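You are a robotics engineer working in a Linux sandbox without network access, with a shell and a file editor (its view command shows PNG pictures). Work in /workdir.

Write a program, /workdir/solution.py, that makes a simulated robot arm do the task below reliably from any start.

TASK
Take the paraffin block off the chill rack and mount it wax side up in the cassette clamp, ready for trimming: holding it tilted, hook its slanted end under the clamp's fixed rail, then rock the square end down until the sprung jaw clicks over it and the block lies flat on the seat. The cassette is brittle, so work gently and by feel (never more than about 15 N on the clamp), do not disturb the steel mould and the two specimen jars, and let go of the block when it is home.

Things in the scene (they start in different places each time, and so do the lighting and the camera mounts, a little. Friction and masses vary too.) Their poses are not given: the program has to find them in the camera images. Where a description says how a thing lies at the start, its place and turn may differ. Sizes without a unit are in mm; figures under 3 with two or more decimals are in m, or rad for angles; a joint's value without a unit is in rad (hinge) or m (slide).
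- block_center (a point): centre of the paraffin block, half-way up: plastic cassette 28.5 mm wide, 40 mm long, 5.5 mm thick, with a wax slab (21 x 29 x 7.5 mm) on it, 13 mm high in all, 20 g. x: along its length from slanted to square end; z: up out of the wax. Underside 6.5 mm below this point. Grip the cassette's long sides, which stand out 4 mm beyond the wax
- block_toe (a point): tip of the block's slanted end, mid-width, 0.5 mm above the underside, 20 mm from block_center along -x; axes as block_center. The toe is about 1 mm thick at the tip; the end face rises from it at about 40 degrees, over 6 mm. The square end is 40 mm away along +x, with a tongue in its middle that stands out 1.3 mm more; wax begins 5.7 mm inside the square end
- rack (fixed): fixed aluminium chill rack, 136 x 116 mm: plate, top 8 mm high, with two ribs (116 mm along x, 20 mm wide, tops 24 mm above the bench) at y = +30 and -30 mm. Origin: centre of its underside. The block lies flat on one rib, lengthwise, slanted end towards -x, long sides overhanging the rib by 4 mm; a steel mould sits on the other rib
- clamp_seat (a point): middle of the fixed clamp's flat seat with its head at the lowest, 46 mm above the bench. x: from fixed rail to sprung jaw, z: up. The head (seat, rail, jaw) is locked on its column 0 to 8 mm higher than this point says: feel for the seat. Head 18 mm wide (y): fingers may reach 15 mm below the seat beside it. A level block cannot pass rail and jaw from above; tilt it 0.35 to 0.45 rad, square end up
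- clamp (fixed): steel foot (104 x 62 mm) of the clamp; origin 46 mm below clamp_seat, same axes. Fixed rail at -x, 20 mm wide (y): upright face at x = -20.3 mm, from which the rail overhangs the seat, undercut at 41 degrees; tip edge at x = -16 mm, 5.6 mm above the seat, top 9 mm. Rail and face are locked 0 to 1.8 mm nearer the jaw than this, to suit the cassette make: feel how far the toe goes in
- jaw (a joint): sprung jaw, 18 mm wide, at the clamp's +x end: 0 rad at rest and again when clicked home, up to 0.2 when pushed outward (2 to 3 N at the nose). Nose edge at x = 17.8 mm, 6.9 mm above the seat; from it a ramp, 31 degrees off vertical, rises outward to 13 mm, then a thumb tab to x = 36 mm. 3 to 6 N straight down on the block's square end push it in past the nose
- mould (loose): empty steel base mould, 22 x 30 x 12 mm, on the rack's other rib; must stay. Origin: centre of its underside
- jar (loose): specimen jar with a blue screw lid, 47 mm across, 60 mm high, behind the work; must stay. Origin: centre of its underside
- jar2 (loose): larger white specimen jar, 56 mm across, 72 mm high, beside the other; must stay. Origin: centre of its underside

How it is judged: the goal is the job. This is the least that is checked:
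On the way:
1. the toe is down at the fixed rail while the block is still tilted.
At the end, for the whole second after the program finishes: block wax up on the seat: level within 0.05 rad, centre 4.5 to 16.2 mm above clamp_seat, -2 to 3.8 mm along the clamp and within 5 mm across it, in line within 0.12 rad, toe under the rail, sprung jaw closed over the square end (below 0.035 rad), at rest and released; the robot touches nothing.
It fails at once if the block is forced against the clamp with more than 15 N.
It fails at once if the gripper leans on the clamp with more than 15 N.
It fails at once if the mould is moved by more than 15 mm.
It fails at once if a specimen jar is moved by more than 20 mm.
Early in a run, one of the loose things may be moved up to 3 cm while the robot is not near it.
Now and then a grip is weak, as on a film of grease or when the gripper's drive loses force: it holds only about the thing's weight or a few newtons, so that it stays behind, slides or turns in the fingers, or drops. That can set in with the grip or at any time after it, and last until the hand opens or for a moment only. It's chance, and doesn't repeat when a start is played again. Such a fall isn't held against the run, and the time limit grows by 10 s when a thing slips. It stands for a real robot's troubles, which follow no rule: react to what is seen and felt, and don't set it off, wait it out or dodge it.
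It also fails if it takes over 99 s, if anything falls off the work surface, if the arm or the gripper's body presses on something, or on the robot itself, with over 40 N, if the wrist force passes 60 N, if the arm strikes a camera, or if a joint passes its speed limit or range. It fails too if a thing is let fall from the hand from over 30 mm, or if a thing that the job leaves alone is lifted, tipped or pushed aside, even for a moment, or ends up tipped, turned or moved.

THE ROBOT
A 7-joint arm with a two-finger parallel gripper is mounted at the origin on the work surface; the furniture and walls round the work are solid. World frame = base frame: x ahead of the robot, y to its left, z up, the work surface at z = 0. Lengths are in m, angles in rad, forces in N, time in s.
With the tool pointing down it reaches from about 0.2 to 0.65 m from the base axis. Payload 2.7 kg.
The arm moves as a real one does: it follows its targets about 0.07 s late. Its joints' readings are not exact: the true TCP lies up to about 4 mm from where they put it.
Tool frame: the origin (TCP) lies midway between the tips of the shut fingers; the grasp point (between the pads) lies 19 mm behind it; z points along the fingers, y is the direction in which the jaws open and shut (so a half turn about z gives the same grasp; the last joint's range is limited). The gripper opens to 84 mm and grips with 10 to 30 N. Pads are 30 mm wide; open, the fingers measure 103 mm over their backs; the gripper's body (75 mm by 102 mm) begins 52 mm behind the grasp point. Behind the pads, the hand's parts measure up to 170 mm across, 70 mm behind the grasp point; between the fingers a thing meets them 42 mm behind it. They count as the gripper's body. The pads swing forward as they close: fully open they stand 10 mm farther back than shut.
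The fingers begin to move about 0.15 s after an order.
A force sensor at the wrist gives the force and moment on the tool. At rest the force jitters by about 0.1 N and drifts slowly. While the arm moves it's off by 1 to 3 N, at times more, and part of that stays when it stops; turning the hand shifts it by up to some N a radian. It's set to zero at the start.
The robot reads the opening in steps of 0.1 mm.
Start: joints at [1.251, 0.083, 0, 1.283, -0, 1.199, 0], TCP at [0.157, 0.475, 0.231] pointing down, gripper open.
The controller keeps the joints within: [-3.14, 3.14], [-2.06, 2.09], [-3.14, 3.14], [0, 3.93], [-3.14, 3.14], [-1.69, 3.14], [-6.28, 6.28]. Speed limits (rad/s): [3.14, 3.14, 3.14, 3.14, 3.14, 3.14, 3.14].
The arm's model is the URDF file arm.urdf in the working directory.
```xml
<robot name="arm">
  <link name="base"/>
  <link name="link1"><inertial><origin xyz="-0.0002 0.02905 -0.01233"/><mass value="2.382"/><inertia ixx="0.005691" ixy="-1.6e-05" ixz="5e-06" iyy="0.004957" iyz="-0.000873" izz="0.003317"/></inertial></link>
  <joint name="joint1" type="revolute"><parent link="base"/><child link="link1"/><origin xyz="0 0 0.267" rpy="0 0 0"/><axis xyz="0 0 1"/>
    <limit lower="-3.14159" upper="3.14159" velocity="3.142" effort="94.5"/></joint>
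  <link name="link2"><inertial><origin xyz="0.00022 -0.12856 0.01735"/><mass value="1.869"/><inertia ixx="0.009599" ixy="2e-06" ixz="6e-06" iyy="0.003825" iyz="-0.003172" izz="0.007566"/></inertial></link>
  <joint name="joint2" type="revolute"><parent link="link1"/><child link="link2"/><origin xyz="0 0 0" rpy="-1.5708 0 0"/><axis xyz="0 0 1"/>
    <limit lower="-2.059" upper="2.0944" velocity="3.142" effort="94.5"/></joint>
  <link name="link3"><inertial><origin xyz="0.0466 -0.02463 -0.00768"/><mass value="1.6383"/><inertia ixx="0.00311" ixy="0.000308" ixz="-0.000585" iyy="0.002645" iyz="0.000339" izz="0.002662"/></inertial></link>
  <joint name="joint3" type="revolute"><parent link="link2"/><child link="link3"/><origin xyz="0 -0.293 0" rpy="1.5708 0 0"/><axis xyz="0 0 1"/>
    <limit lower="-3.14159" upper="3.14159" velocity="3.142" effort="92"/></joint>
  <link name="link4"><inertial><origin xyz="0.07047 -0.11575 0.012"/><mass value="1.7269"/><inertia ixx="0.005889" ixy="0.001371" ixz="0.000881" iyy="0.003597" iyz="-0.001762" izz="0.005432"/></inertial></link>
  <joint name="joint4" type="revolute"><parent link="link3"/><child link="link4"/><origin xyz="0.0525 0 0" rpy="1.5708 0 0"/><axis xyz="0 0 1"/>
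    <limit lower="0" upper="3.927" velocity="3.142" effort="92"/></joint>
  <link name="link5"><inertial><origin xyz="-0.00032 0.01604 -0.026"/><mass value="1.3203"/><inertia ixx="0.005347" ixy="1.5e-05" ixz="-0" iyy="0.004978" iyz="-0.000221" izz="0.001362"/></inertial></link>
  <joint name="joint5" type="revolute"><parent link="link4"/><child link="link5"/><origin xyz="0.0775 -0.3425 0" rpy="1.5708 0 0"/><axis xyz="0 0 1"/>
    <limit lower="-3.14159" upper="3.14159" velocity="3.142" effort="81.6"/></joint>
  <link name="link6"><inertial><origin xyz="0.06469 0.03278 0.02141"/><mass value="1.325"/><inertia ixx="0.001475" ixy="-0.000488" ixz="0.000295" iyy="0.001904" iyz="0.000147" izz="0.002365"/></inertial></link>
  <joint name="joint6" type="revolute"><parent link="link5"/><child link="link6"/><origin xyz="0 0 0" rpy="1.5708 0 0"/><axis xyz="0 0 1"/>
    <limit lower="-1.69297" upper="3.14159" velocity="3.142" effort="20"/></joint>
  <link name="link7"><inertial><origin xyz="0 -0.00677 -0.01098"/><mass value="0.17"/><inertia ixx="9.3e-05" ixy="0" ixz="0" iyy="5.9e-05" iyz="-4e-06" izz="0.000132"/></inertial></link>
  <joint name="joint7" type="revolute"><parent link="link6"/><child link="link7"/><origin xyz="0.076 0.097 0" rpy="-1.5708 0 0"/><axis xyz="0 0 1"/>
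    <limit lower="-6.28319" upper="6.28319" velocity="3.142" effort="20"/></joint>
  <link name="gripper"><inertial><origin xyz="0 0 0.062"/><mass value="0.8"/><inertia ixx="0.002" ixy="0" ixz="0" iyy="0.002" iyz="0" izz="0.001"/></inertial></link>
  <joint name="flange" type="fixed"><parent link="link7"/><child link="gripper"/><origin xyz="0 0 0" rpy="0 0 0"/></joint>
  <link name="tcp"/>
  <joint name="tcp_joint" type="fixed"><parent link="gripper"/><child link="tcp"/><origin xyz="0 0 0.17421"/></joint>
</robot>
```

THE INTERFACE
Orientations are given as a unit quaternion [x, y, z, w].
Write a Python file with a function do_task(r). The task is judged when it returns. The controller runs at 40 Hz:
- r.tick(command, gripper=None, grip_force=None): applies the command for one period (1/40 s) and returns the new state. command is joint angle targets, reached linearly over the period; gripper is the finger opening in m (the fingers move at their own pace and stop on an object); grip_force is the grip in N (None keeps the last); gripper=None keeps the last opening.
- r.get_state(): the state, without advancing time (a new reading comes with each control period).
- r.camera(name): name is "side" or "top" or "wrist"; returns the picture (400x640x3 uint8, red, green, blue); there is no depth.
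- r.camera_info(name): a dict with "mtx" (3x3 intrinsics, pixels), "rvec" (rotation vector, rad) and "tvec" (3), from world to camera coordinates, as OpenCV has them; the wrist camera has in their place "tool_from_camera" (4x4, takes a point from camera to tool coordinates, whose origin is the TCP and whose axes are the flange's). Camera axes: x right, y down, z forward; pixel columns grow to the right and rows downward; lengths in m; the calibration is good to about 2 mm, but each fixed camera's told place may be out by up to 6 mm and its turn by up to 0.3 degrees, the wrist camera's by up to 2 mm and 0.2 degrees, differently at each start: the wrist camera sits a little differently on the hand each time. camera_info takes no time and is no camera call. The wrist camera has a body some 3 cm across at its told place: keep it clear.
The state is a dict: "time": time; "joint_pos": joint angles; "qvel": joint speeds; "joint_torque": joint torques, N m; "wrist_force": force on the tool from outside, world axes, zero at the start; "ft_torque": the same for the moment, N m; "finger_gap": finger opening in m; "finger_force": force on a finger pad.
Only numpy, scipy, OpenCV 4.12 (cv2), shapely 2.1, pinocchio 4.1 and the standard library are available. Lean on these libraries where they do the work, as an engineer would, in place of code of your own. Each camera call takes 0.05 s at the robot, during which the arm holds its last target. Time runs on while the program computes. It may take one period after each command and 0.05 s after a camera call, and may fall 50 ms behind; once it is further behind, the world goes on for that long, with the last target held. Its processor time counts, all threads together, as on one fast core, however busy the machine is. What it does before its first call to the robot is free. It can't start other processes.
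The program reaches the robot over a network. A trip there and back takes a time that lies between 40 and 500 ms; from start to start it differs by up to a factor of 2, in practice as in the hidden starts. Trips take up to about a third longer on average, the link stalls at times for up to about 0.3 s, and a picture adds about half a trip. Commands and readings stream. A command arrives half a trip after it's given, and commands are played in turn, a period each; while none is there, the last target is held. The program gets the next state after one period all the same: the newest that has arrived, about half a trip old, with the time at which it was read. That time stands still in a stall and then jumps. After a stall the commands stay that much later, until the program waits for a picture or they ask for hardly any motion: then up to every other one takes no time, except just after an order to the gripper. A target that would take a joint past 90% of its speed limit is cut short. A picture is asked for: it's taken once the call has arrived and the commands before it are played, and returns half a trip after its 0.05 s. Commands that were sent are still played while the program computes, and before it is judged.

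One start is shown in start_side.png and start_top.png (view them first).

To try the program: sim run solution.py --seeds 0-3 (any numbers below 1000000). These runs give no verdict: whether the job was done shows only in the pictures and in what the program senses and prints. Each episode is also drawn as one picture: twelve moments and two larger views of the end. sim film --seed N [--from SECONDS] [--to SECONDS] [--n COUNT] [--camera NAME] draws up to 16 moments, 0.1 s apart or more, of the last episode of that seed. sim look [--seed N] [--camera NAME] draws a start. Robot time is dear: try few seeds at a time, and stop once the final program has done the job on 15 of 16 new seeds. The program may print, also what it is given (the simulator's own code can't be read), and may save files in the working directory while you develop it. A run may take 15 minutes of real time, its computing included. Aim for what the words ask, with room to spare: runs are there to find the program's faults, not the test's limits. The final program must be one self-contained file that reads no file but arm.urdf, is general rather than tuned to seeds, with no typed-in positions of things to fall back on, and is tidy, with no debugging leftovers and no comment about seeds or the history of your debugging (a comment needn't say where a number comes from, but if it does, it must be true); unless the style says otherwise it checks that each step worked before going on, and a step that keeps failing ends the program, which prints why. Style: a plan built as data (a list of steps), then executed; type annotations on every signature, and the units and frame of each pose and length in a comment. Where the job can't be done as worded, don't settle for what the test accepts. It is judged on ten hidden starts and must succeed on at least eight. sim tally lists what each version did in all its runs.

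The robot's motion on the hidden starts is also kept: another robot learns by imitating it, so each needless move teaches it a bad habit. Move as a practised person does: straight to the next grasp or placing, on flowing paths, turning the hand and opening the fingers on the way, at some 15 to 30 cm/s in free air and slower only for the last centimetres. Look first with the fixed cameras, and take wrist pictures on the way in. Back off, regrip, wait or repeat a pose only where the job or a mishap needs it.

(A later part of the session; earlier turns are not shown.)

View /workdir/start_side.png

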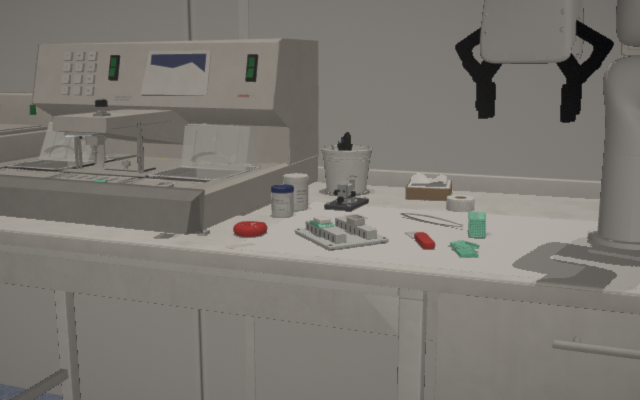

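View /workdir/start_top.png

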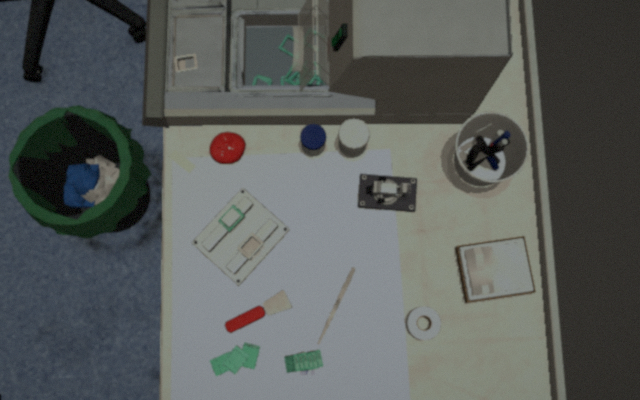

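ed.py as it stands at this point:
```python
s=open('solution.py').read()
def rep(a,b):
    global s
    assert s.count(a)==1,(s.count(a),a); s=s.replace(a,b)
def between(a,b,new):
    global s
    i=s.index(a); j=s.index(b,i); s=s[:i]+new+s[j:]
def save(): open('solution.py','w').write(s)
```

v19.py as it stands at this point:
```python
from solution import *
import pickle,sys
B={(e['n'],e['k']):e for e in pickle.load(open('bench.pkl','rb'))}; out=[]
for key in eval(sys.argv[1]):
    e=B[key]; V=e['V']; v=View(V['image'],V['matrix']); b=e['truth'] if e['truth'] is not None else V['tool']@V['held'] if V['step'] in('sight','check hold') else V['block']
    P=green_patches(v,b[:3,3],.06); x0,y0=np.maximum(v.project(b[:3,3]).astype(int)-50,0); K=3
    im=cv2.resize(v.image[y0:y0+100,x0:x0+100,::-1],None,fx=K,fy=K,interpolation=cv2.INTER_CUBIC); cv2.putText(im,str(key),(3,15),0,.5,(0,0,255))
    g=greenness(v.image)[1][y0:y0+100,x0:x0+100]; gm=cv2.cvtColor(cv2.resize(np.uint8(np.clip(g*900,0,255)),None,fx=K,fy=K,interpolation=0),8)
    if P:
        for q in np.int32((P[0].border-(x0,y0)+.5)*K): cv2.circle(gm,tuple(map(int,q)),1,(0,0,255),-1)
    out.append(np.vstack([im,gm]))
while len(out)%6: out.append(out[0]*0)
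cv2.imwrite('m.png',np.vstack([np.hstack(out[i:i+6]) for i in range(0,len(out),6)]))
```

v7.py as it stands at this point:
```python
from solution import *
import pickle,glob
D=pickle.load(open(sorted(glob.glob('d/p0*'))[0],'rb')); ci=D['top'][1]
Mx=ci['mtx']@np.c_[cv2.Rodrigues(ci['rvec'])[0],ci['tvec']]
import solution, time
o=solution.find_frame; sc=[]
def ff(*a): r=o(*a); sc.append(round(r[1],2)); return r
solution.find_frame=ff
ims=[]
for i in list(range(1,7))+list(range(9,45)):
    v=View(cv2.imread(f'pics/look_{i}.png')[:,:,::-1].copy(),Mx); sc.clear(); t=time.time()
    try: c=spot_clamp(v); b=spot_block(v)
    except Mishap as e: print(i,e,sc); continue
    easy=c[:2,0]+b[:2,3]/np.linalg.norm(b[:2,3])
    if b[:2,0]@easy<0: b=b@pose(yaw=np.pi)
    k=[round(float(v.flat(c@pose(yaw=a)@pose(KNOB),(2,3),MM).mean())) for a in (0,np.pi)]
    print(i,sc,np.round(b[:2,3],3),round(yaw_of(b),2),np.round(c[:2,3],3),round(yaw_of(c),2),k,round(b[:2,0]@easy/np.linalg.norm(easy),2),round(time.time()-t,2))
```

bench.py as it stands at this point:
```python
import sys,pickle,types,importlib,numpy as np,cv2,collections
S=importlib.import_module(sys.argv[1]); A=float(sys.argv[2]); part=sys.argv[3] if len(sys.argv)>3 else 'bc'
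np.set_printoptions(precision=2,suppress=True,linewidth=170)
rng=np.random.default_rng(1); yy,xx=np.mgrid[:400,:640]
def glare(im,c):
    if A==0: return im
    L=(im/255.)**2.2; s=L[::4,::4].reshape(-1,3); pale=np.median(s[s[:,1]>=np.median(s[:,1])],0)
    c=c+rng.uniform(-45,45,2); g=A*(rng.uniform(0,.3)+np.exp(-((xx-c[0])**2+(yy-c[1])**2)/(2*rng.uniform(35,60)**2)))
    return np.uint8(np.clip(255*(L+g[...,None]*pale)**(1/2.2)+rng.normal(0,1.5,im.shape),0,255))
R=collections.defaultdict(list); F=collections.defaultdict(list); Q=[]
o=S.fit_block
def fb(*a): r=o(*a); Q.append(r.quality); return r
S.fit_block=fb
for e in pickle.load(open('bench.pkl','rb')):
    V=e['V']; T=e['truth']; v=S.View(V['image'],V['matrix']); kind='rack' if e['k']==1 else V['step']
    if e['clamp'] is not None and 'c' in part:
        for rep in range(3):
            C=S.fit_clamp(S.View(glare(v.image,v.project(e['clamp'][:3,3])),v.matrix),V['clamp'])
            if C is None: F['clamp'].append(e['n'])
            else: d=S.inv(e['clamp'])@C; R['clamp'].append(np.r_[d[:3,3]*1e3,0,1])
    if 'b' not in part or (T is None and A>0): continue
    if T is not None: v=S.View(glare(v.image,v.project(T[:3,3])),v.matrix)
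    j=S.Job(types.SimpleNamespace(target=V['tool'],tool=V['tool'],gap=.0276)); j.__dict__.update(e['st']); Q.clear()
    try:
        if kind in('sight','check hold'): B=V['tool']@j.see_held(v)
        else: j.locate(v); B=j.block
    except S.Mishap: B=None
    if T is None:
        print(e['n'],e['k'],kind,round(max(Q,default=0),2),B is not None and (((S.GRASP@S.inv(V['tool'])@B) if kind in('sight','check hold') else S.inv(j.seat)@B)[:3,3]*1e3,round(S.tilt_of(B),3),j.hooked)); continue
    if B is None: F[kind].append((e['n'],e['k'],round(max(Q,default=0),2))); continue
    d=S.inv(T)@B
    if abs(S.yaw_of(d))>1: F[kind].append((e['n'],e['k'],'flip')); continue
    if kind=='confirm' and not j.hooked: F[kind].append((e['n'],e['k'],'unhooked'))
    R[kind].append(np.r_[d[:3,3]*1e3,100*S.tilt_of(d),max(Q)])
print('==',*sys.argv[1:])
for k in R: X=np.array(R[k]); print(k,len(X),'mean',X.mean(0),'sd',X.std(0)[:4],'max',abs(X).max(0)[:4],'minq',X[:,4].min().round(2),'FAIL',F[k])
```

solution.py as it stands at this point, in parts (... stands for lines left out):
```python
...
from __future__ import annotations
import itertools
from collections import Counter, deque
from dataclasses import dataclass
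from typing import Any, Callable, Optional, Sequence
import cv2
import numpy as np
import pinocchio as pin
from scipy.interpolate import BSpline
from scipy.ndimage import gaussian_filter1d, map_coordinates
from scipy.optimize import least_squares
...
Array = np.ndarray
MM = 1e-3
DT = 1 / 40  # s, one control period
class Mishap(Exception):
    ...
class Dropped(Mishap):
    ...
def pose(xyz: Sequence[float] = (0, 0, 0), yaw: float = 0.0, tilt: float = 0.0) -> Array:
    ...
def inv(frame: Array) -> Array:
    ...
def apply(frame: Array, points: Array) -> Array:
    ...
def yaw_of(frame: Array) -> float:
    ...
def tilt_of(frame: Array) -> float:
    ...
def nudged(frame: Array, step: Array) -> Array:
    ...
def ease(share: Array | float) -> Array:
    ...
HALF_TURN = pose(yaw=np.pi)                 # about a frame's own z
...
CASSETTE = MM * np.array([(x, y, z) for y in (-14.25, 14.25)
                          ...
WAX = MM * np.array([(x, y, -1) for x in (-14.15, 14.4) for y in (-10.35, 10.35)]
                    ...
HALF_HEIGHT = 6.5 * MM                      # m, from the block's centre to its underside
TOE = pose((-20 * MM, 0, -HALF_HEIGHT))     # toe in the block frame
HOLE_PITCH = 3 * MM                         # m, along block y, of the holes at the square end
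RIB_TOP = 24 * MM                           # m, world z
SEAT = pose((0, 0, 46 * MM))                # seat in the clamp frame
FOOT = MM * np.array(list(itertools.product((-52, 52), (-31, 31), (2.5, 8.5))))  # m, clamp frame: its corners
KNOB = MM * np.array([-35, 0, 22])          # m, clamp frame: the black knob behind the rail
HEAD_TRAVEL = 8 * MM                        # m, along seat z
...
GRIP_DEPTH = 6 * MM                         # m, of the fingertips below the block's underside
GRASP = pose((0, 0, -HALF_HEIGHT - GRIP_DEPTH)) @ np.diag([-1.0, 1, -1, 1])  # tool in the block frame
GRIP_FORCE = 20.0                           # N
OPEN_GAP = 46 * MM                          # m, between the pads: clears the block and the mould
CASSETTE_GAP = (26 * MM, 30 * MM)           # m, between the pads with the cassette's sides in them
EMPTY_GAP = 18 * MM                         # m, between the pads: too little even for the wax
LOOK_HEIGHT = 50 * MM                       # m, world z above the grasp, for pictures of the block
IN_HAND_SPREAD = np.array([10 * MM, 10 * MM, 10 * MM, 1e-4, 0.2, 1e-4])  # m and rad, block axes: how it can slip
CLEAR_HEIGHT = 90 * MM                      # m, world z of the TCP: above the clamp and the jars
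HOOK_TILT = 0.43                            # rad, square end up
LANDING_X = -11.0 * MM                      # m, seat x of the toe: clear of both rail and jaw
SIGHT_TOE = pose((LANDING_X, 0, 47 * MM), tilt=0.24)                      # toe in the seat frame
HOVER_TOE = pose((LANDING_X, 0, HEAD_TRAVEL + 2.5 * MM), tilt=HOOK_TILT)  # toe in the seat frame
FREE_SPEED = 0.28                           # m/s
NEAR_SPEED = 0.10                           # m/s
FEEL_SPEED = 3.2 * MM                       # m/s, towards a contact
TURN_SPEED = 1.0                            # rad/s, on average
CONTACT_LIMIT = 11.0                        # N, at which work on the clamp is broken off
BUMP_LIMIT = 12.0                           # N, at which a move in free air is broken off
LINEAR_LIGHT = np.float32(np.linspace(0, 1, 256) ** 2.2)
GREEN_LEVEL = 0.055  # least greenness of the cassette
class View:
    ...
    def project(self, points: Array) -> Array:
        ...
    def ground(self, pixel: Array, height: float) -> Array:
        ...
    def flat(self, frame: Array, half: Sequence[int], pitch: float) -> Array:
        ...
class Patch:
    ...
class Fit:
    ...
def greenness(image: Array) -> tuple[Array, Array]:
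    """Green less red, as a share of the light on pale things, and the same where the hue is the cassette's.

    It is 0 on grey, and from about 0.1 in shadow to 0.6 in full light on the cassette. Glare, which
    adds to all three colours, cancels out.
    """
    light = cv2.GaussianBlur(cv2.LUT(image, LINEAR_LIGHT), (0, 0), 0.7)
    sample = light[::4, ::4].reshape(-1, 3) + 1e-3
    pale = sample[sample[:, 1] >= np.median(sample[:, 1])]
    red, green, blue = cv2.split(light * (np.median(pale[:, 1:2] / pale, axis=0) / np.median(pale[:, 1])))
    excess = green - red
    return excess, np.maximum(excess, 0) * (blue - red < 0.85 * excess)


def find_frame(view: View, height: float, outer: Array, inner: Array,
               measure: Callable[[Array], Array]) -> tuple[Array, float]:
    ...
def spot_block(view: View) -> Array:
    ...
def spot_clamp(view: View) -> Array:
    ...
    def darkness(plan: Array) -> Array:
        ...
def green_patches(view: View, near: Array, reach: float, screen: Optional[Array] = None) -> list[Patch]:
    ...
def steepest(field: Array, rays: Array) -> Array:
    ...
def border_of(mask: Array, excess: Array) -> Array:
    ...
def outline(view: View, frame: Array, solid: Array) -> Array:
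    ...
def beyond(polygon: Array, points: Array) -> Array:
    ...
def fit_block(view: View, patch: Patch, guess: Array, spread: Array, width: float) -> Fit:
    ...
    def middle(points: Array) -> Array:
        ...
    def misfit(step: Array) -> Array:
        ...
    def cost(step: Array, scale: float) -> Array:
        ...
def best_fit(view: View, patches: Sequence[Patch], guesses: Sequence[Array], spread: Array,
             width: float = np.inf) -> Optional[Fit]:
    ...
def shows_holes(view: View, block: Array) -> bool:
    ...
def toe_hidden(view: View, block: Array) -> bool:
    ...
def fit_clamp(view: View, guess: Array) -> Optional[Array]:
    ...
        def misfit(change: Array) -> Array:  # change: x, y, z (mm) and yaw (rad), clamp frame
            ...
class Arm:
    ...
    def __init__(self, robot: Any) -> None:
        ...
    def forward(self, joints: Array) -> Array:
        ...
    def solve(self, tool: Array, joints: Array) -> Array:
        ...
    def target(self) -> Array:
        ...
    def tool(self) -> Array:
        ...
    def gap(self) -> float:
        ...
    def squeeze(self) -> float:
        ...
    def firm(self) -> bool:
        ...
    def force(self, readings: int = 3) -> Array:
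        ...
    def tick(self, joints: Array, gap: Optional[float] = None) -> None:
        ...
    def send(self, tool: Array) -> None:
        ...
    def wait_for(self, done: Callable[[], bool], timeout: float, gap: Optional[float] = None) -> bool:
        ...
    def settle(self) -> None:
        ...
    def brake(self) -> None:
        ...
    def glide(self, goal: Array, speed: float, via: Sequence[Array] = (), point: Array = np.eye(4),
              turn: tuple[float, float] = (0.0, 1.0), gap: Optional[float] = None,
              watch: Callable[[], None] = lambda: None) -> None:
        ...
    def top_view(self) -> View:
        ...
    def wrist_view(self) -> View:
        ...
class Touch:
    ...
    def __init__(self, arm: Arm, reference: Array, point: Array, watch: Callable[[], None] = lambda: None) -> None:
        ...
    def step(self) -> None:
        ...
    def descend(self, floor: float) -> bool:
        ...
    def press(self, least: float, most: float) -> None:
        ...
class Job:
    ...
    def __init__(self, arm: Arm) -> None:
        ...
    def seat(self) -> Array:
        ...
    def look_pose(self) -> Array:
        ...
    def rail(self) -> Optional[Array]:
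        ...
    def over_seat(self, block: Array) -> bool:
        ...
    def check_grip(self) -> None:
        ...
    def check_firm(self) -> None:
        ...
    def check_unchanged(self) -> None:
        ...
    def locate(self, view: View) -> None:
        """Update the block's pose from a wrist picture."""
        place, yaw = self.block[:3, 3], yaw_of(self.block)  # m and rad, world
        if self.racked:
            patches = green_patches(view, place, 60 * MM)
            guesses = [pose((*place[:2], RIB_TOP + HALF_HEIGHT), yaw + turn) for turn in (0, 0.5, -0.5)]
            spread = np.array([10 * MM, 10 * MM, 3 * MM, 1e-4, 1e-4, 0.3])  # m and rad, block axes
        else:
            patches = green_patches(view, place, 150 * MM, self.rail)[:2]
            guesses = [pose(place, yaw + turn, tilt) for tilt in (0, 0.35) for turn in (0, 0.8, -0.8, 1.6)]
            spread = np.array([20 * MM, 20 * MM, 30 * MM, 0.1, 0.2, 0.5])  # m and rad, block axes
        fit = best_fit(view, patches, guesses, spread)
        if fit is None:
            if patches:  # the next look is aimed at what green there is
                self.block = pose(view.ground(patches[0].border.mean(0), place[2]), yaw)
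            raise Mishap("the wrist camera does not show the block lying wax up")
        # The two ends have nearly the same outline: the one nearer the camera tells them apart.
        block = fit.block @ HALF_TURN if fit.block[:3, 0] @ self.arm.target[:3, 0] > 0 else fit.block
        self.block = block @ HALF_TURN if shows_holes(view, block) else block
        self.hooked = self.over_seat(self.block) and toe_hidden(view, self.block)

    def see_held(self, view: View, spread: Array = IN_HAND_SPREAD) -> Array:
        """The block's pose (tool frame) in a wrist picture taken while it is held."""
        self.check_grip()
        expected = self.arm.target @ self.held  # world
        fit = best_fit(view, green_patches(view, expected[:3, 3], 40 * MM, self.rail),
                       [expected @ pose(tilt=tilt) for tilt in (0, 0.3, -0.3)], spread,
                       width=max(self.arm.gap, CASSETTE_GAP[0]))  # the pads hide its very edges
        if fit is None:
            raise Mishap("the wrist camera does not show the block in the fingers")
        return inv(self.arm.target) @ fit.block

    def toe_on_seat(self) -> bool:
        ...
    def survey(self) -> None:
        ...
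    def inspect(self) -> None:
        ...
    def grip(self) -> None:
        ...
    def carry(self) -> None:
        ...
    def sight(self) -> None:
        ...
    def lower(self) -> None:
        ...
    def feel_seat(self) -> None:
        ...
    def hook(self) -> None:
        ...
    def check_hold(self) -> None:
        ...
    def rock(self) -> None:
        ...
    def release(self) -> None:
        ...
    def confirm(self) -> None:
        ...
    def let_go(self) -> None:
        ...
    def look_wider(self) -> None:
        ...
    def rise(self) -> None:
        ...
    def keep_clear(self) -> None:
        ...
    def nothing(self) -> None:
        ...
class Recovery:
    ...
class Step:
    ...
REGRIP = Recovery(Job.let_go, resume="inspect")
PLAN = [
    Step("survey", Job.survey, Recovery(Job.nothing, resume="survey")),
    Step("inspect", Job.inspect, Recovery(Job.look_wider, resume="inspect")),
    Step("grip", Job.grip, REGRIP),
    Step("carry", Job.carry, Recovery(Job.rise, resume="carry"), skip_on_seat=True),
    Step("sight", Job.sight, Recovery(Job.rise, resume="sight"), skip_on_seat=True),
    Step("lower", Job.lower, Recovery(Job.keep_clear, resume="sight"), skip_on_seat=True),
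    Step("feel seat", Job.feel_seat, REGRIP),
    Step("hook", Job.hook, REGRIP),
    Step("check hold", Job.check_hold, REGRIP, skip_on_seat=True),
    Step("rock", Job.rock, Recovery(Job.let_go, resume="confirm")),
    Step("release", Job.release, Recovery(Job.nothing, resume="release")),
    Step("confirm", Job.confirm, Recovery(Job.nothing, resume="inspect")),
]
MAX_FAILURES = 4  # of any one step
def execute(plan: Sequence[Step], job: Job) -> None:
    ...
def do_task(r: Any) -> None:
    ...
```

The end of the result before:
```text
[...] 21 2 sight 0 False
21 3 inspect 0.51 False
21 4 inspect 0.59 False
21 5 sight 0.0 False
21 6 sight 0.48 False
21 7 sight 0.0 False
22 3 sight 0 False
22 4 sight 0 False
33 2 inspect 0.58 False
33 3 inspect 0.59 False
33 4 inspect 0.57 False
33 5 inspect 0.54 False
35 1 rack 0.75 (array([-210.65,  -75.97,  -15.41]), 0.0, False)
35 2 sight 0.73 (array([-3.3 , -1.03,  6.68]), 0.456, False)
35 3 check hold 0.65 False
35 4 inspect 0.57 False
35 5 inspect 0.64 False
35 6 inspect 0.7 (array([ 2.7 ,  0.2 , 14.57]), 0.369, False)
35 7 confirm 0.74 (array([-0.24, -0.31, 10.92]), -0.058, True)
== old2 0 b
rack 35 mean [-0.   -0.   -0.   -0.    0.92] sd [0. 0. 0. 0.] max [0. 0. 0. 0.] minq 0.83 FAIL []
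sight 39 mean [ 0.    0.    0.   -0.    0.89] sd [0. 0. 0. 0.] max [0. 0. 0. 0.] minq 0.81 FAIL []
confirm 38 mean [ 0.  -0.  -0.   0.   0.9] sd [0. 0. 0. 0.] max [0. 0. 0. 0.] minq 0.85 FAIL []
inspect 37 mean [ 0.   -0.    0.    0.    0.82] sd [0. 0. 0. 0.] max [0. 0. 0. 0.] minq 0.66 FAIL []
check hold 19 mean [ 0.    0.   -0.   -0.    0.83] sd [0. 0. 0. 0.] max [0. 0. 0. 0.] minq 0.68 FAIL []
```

```bash
cd /workdir && cp solution.py old3.py && python3 - <<'E'
from ed import *
rep("    return excess, np.maximum(excess, 0) * (blue - red < 0.85 * excess)","    return excess, excess * (excess > 0.14 * green) * (blue - red < 0.85 * excess)")
rep("expected[:3, 3], 40 * MM, self.rail)","expected[:3, 3], 70 * MM, self.rail)")
save()
E
for A in 0 .35; do python3 bench.py solution $A b; done
```

```text
21 2 sight 0 False
21 3 inspect 0.52 False
21 4 inspect 0.6 False
21 5 sight 0.0 False
21 6 sight 0.0 False
21 7 sight 0.0 False
22 3 sight 0.74 (array([ -7.14,  -2.19, -37.83]), 0.361, False)
22 4 sight 0.77 (array([ -9.99,  -2.54, -49.17]), 0.349, False)
33 2 inspect 0.61 False
33 3 inspect 0.65 False
33 4 inspect 0.64 False
33 5 inspect 0.65 False
35 1 rack 0.93 (array([-210.39,  -76.77,  -13.99]), 0.0, False)
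35 2 sight 0.93 (array([-0.61, -0.92,  1.18]), 0.23, False)
35 3 check hold 0.9 (array([-0.98, -0.97,  1.7 ]), 0.184, False)
35 4 inspect 0.82 (array([ 0.15, -0.5 , 16.33]), 0.377, False)
35 5 inspect 0.83 (array([-0.67, -0.38, 18.38]), 0.414, False)
35 6 inspect 0.86 (array([ 0.18, -0.36, 18.97]), 0.395, False)
35 7 confirm 0.86 (array([-0.26, -0.25, 10.46]), -0.06, True)
== solution 0 b
rack 35 mean [ 0.03  0.01 -0.05  0.    0.93] sd [0.05 0.02 0.09 0.  ] max [0.13 0.06 0.24 0.  ] minq 0.91 FAIL []
sight 39 mean [ 0.45  0.05 -0.49  0.56  0.93] sd [0.37 0.04 0.42 0.52] max [1.08 0.13 1.16 2.08] minq 0.9 FAIL []
confirm 34 mean [-0.02  0.01 -0.07  0.85  0.9 ] sd [0.29 0.02 0.15 3.49] max [ 1.13  0.1   0.52 15.57] minq 0.85 FAIL [(0, 3, 'flip'), (2, 3, 'flip'), (13, 4, 'flip'), (25, 4, 'flip')]
inspect 34 mean [-0.01  0.01 -0.18  0.95  0.85] sd [0.32 0.04 0.37 5.75] max [ 1.15  0.15  1.64 18.27] minq 0.69 FAIL [(10, 10, 'flip'), (14, 10, 'flip'), (15, 2, 'flip')]
check hold 19 mean [ 0.46  0.05 -0.46  0.48  0.86] sd [0.5  0.06 0.54 0.92] max [1.22 0.14 1.45 2.63] minq 0.73 FAIL []
== solution .35 b
rack 35 mean [ 0.   -0.    0.01  0.    0.92] sd [0.08 0.02 0.15 0.  ] max [0.28 0.05 0.53 0.  ] minq 0.82 FAIL []
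sight 39 mean [ 0.41  0.04 -0.46  0.39  0.93] sd [0.4  0.05 0.44 0.62] max [1.07 0.14 1.11 2.09] minq 0.9 FAIL []
confirm 31 mean [-0.02 -0.    0.01  0.28  0.91] sd [0.28 0.02 0.18 2.73] max [ 1.31  0.07  0.32 13.2 ] minq 0.85 FAIL [(0, 3, 'flip'), (11, 3, 'flip'), (14, 11, 'flip'), (18, 5, 'flip'), (25, 4, 'flip'), (31, 6, 'flip'), (32, 4, 'flip')]
inspect 34 mean [ 0.01  0.01 -0.16  1.19  0.85] sd [0.24 0.06 0.42 5.03] max [ 0.96  0.27  1.88 20.13] minq 0.69 FAIL [(10, 10, 'flip'), (14, 10, 'flip'), (15, 2, 'flip')]
check hold 19 mean [ 0.42  0.05 -0.45  0.6   0.88] sd [0.5  0.06 0.56 0.94] max [1.22 0.14 1.46 2.47] minq 0.76 FAIL []
```

```bash
cd /workdir && sed -i "s/^    R\[kind\].append(np.r_\[d\[:3,3\]\*1e3,100/    if abs(S.tilt_of(d))>.05: print('TILT',e['n'],e['k'],kind,'old',round(S.tilt_of(T),3),'new',round(S.tilt_of(B),3),np.array(Q))\n&/" bench.py && python3 bench.py solution 0 b | grep TILT;python3 bench.py solution .35 b | grep TILT; python3 v19.py "[(22,3),(22,4),(0,3),(2,3),(13,4),(25,4),(10,10),(14,10),(15,2),(15,3),(33,3),(19,3)]"
```

View /workdir/m.png

```text
TILT 9 4 inspect old -0.125 new -0.069 [0.71 0.   0.63 0.   0.55 0.   0.   0.  ]
TILT 10 6 inspect old 0.148 new 0.026 [0.75 0.74 0.   0.   0.74 0.74 0.   0.  ]
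TILT 10 8 inspect old 0.138 new 0.02 [0.75 0.75 0.   0.   0.74 0.74 0.74 0.  ]
TILT 10 12 inspect old 0.015 new -0.047 [0.73 0.   0.   0.   0.74 0.73 0.   0.  ]
TILT 11 4 inspect old -0.182 new 0.001 [0.69 0.   0.   0.   0.68 0.69 0.   0.  ]
TILT 12 5 confirm old 0.109 new 0.241 [0.86]
TILT 12 6 inspect old 0.093 new 0.238 [0.87]
TILT 15 3 inspect old -0.16 new -0.1 [0.82 0.81 0.81 0.   0.79 0.81 0.81 0.  ]
TILT 15 8 confirm old 0.036 new 0.192 [0.85]
TILT 15 9 inspect old 0.054 new 0.187 [0.88]
TILT 10 8 inspect old 0.138 new 0.005 [0.72 0.72 0.   0.   0.72 0.72 0.72 0.  ]
TILT 11 4 inspect old -0.182 new 0.02 [0.68 0.69 0.57 0.   0.68 0.69 0.   0.  ]
TILT 12 5 confirm old 0.109 new 0.241 [0.85]
TILT 12 6 inspect old 0.093 new 0.226 [0.89]
TILT 15 3 inspect old -0.16 new -0.075 [0.8  0.81 0.8  0.   0.77 0.8  0.78 0.  ]
```

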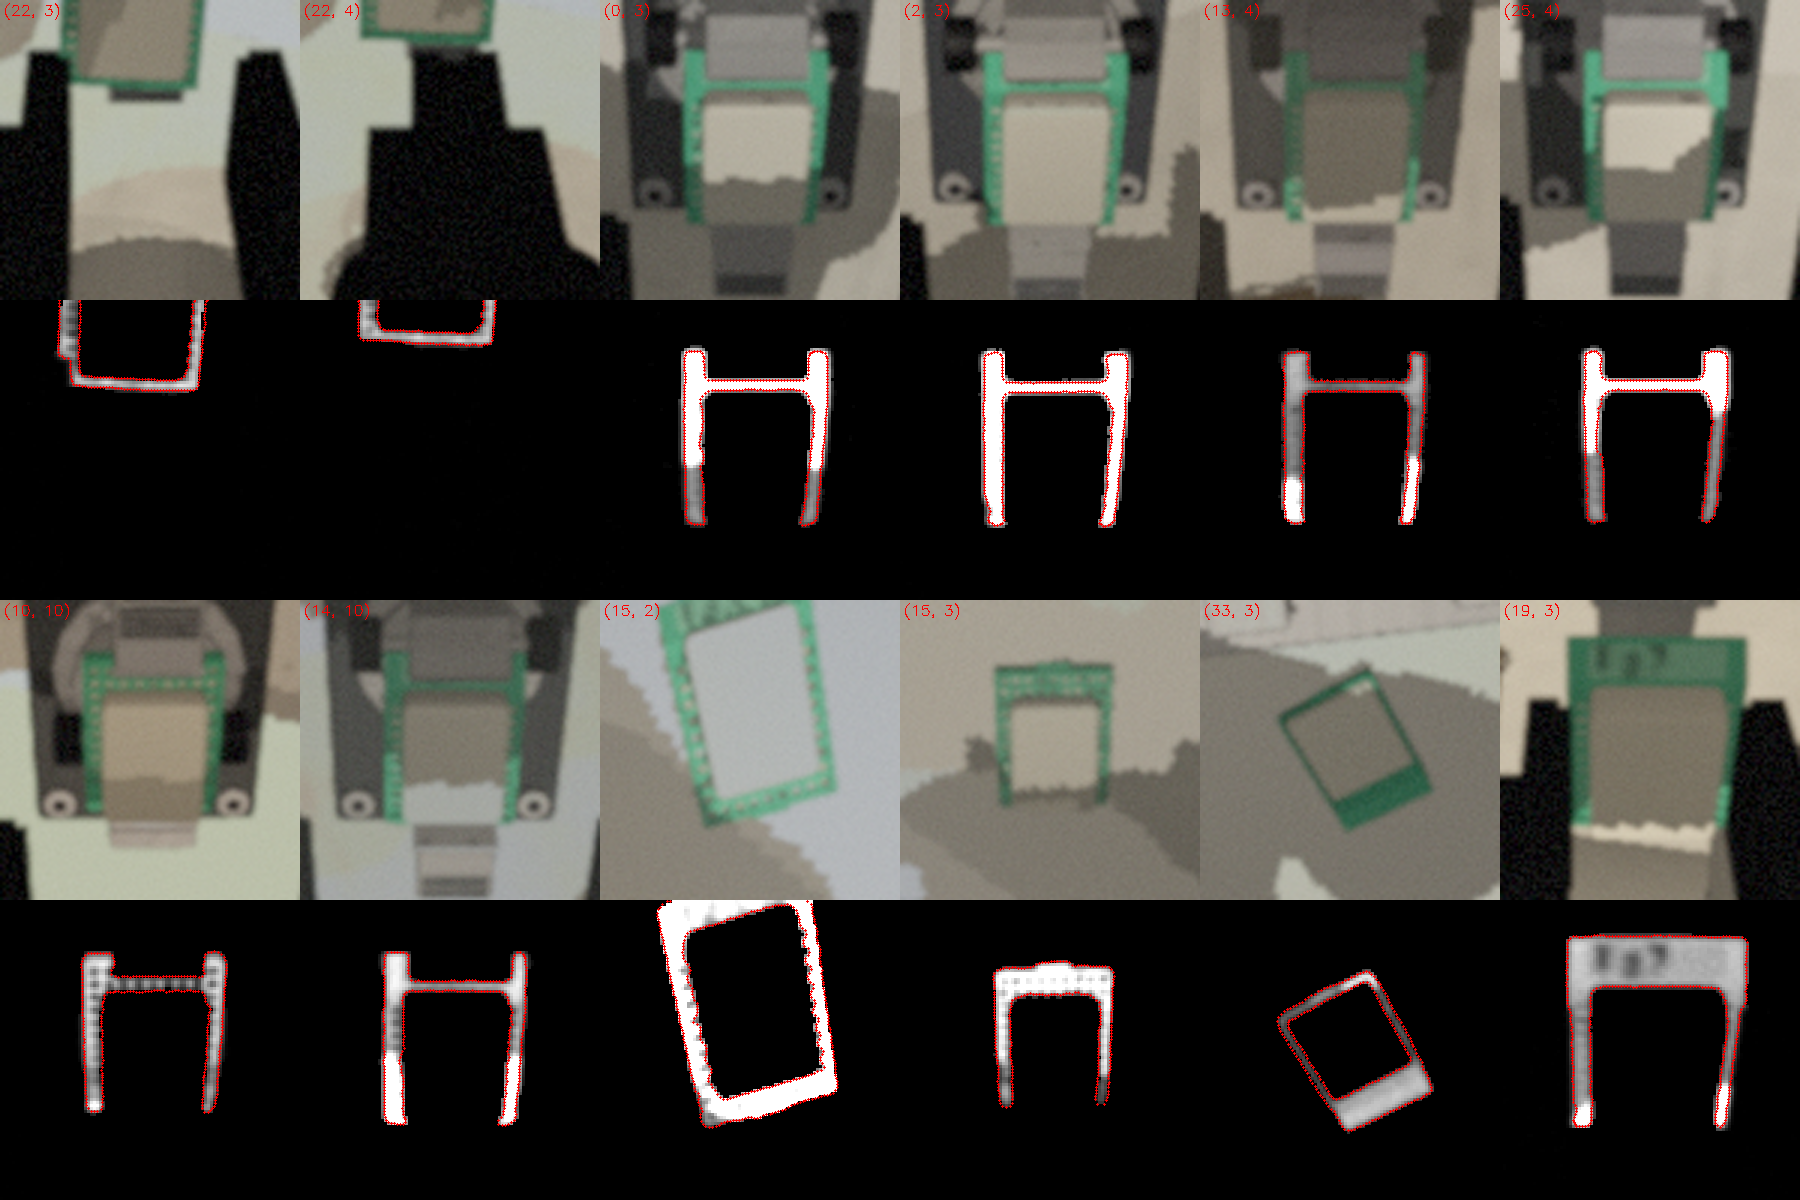

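```bash
cd /workdir && python3 - <<'E'
from ed import *
rep("""        self.block = block @ HALF_TURN if shows_holes(view, block) else block
        self.hooked = self.over_seat(self.block) and toe_hidden(view, self.block)
""","""        self.hooked = self.over_seat(block) and toe_hidden(view, block)
        self.block = block @ HALF_TURN if not self.hooked and shows_holes(view, block) else block
""")
rep("""        if fit is None:
            raise Mishap("the wrist camera does not show the block in the fingers")""","""        if fit is None or np.linalg.norm((fit.block - expected)[:3, 3]) > 22 * MM:
            raise Mishap("the wrist camera does not show the block in the fingers")""")
rep('''    """Green less red, as a share of the light on pale things, and the same where the hue is the cassette's.
''','''    """Green less red, as a share of the light on pale things; and the same only where the colour is the cassette's.
''')
save()
E
for A in 0 .35 .6; do python3 bench.py solution $A | grep -v "^TILT\|^2\|^3"; done; python3 v7.py | awk '{print $1,$2,$3}' | tr '\n' ';'
cat > v20.py <<'E'
from solution import *
import pickle,glob
for f in sorted(glob.glob('d/p2_*')):
    D=pickle.load(open(f,'rb')); print(f,type(D),list(D.keys()) if isinstance(D,dict) else len(D))
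    r=D.get('rev'); print(type(r), [getattr(x,'shape',type(x)) for x in r] if r is not None else None)
E
python3 v20.py; grep -l "'rev'" v*.py
```

```text
== solution 0
rack 35 mean [ 0.03  0.01 -0.05  0.    0.93] sd [0.05 0.02 0.09 0.  ] max [0.13 0.06 0.24 0.  ] minq 0.91 FAIL []
clamp 105 mean [ 0.  0. -0.  0.  1.] sd [0. 0. 0. 0.] max [0. 0. 0. 0.] minq 1.0 FAIL []
sight 39 mean [ 0.45  0.05 -0.49  0.56  0.93] sd [0.37 0.04 0.42 0.52] max [1.08 0.13 1.16 2.08] minq 0.9 FAIL []
confirm 38 mean [-0.01  0.   -0.07  0.77  0.9 ] sd [0.28 0.02 0.15 3.32] max [ 1.13  0.1   0.52 15.57] minq 0.85 FAIL []
inspect 28 mean [-0.    0.02 -0.23  1.65  0.89] sd [0.29 0.04 0.34 3.72] max [ 1.15  0.15  1.64 14.53] minq 0.74 FAIL [(6, 5, 'flip'), (9, 4, 'flip'), (10, 4, 'flip'), (10, 6, 'flip'), (10, 8, 'flip'), (10, 12, 'flip'), (10, 14, 'flip'), (11, 4, 'flip'), (15, 2, 'flip')]
check hold 19 mean [ 0.46  0.05 -0.46  0.48  0.86] sd [0.5  0.06 0.54 0.92] max [1.22 0.14 1.45 2.63] minq 0.73 FAIL []
== solution .35
rack 35 mean [-0.   -0.    0.01  0.    0.93] sd [0.09 0.02 0.16 0.  ] max [0.3  0.06 0.56 0.  ] minq 0.86 FAIL []
clamp 104 mean [-0. -0.  0.  0.  1.] sd [0.01 0.   0.02 0.  ] max [0.05 0.01 0.06 0.  ] minq 1.0 FAIL [24]
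sight 39 mean [ 0.4   0.05 -0.44  0.49  0.93] sd [0.39 0.04 0.44 0.51] max [1.08 0.13 1.19 1.39] minq 0.91 FAIL []
confirm 38 mean [-0.01 -0.   -0.01  0.25  0.91] sd [0.18 0.02 0.21 2.41] max [ 0.84  0.08  0.64 13.07] minq 0.85 FAIL []
inspect 28 mean [ 0.02  0.03 -0.15  1.27  0.88] sd [0.26 0.14 0.48 3.14] max [ 1.18  0.72  1.88 14.16] minq 0.72 FAIL [(6, 5, 'flip'), (9, 4, 'flip'), (10, 4, 'flip'), (10, 6, 'flip'), (10, 8, 'flip'), (10, 12, 'flip'), (10, 14, 'flip'), (11, 4, 'flip'), (15, 2, 'flip')]
check hold 19 mean [ 0.44  0.04 -0.45  0.61  0.88] sd [0.46 0.06 0.53 0.96] max [1.31 0.14 1.46 2.38] minq 0.77 FAIL []
== solution .6
rack 35 mean [ 0.02 -0.01 -0.04  0.    0.88] sd [0.14 0.06 0.25 0.  ] max [0.49 0.19 0.92 0.  ] minq 0.65 FAIL []
clamp 103 mean [ 0.11 -0.01 -0.01  0.    1.  ] sd [1.82 0.09 0.08 0.  ] max [12.2   0.78  0.46  0.  ] minq 1.0 FAIL [7, 24]
sight 39 mean [ 0.36  0.04 -0.4   0.39  0.92] sd [0.4  0.05 0.45 0.6 ] max [1.06 0.12 1.16 1.55] minq 0.75 FAIL []
confirm 38 mean [-0.09 -0.01  0.07  0.24  0.88] sd [0.23 0.03 0.23 2.39] max [ 1.11  0.12  0.71 13.19] minq 0.65 FAIL []
inspect 26 mean [-0.01 -0.01 -0.03  0.52  0.85] sd [0.16 0.06 0.48 1.75] max [0.41 0.23 1.44 8.14] minq 0.65 FAIL [(6, 5, 'flip'), (9, 4, 'flip'), (10, 4, 'flip'), (10, 6, 'flip'), (10, 8, 'flip'), (10, 12, 'flip'), (10, 14, 'flip'), (11, 4, 'flip'), (15, 2, 'flip'), (15, 4, 0.64), (15, 9, 0.58)]
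check hold 19 mean [ 0.42  0.05 -0.44  0.62  0.88] sd [0.49 0.05 0.54 1.04] max [1.29 0.15 1.48 2.41] minq 0.77 FAIL []
1 [0.86, 0.91];2 [0.87, 0.83];3 [0.85, 0.86];4 [0.91, 0.88];5 [0.81, 0.93];6 [0.78, 0.9];9 [0.85, 0.9];10 [0.82, 0.85];11 [0.79, 0.92];12 [0.83, 0.88];13 [0.87, 0.88];14 [0.74, 0.91];15 [0.81, 0.93];16 [0.84, 0.82];17 [0.88, 0.91];18 [0.83, 0.82];19 [0.74, 0.79];20 [0.86, 0.8];21 [0.77, 0.93];22 [0.84, 0.82];23 [0.73, 0.92];24 [0.85, 0.87];25 [0.81, 0.91];26 [0.79, 0.88];27 [0.81, 0.88];28 [0.83, 0.77];29 [0.76, 0.79];30 [0.77, 0.87];31 [0.78, 0.91];32 [0.82, 0.87];33 [0.8, 0.87];34 [0.83, 0.88];35 [0.79, 0.89];36 [0.82, 0.91];37 [0.8, 0.9];38 [0.77, 0.91];39 [0.83, 0.89];40 [0.85, 0.87];41 [0.8, 0.9];42 [0.84, 0.86];43 [0.76, 0.79];44 [0.82, 0.89];d/p2_1799221271.35.pkl <class 'dict'> ['w', 'log', 'marks', 'top', 'b', 'c', 'C', 'f0']
<class 'NoneType'> None
v20.py
v6.py
```

```bash
cd /workdir && python3 - <<'E'
from ed import *
rep("""        self.hooked = self.over_seat(block) and toe_hidden(view, block)
""","""        self.hooked = self.over_seat(block) and block[:3, 0] @ self.seat[:3, 0] > 0 and toe_hidden(view, block)
""")
save()
E
for A in 0 .35; do python3 bench.py solution $A b| grep "^inspect\|^confirm\|^rack"; done; cat v6.py | head -30; python3 - <<'E'
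import pickle,glob
D=pickle.load(open(glob.glob('/workdir/d/p2_*')[0],'rb')); print([ (k,type(v)) for k,v in (D['w'].items() if isinstance(D['w'],dict) else enumerate(D['w']))])
E
```

```text
rack 35 mean [ 0.03  0.01 -0.05  0.    0.93] sd [0.05 0.02 0.09 0.  ] max [0.13 0.06 0.24 0.  ] minq 0.91 FAIL []
confirm 38 mean [-0.01  0.   -0.07  0.77  0.9 ] sd [0.28 0.02 0.15 3.32] max [ 1.13  0.1   0.52 15.57] minq 0.85 FAIL []
inspect 35 mean [-0.01  0.01 -0.17  0.92  0.85] sd [0.32 0.04 0.36 5.67] max [ 1.15  0.15  1.64 18.27] minq 0.69 FAIL [(10, 10, 'flip'), (15, 2, 'flip')]
rack 35 mean [ 0.   -0.    0.01  0.    0.92] sd [0.08 0.02 0.15 0.  ] max [0.28 0.05 0.53 0.  ] minq 0.82 FAIL []
confirm 38 mean [-0.   -0.   -0.    0.21  0.91] sd [0.26 0.02 0.17 2.48] max [ 1.31  0.07  0.32 13.2 ] minq 0.85 FAIL []
inspect 35 mean [ 0.01  0.01 -0.16  1.15  0.85] sd [0.24 0.06 0.41 4.96] max [ 0.96  0.27  1.88 20.13] minq 0.69 FAIL [(10, 10, 'flip'), (15, 2, 'flip')]
from v3 import *
import see
S=[]
for f in sorted(glob.glob('d/p[12]*')):
    D=pickle.load(open(f,'rb')); b=D['b']; c=D['c']; W={w[0]:w for w in D['w']}
    for k in ('c130','c0','c2','c4'):
        if k in W:
            o=fit_clamp(mk(W[k]),pose((c[1],c[2],0),c[3])); print(k,o and (o[0][:3,3]*1e3,round(yaw_of(o[0]),3),o[1:]))
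            if k in('c130','c0'): dz=o[0][2,3]
    for k in ('b110','b60','b70','pre','grip','rev'):
        if k in W:
            v=mk(W[k]); g=pose((b[1],b[2],.0305+dz),b[3]); p=green_patch(v,g,.02); g=centred(v,p,g)
            B,_,_=fit_block(v,p,g,np.array([.01,.01,.0001,.001,.001,.2])); S.append((k,v,p,B,dz))
def model(m):
    c=MM*np.array([(x,y,z) for y in (-14.25-m[0],14.25+m[0]) for x,z in ((-20,-6.5),(-20,-5.5),(-14.6,-1),(20+m[1],-1),(20+m[1],-6.5))])
    w=MM*np.array([(x,y,-1) for x in (-14.7+m[2],14.3) for y in (-10.5-m[3],10.5+m[3])]+[(x,y,6.5) for x in (-13.7,13.3) for y in (-10.5-m[4],10.5+m[4])])
    return c,w
T=[s for s in S if s[0] not in('grip',)]
def res(x):
    c,w=model(x[:5]); o=[]
    for i,(k,v,p,B,dz) in enumerate(T):
        d=x[5+3*i:8+3*i]; b=B@pose((d[0]*MM,d[1]*MM,0),d[2]*.01)
        o.append(np.maximum(outside(outline(v,b,c),p[1]),-outside(outline(v,b,w),p[1])))
    return np.concatenate(o)
s=least_squares(res,np.zeros(5+3*len(T)),loss='cauchy',f_scale=.5); print(s.x[:5],np.median(abs(s.fun)))
see.CASSETTE,see.WAX=model(s.x[:5])
for k,v,p,B,dz in S:
    b,sc,iou=fit_block(v,p,B,np.array([.01,.01,.01,.001,.001,.2])); b2,_,_=fit_block(v,p,B,np.array([.01,.01,.01,.2,.2,.2]))
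    o=[]
    for blur in (0.01,1.0):
[(0, <class 'tuple'>), (1, <class 'tuple'>), (2, <class 'tuple'>), (3, <class 'tuple'>), (4, <class 'tuple'>), (5, <class 'tuple'>), (6, <class 'tuple'>), (7, <class 'tuple'>), (8, <class 'tuple'>), (9, <class 'tuple'>), (10, <class 'tuple'>), (11, <class 'tuple'>), (12, <class 'tuple'>), (13, <class 'tuple'>)]
```

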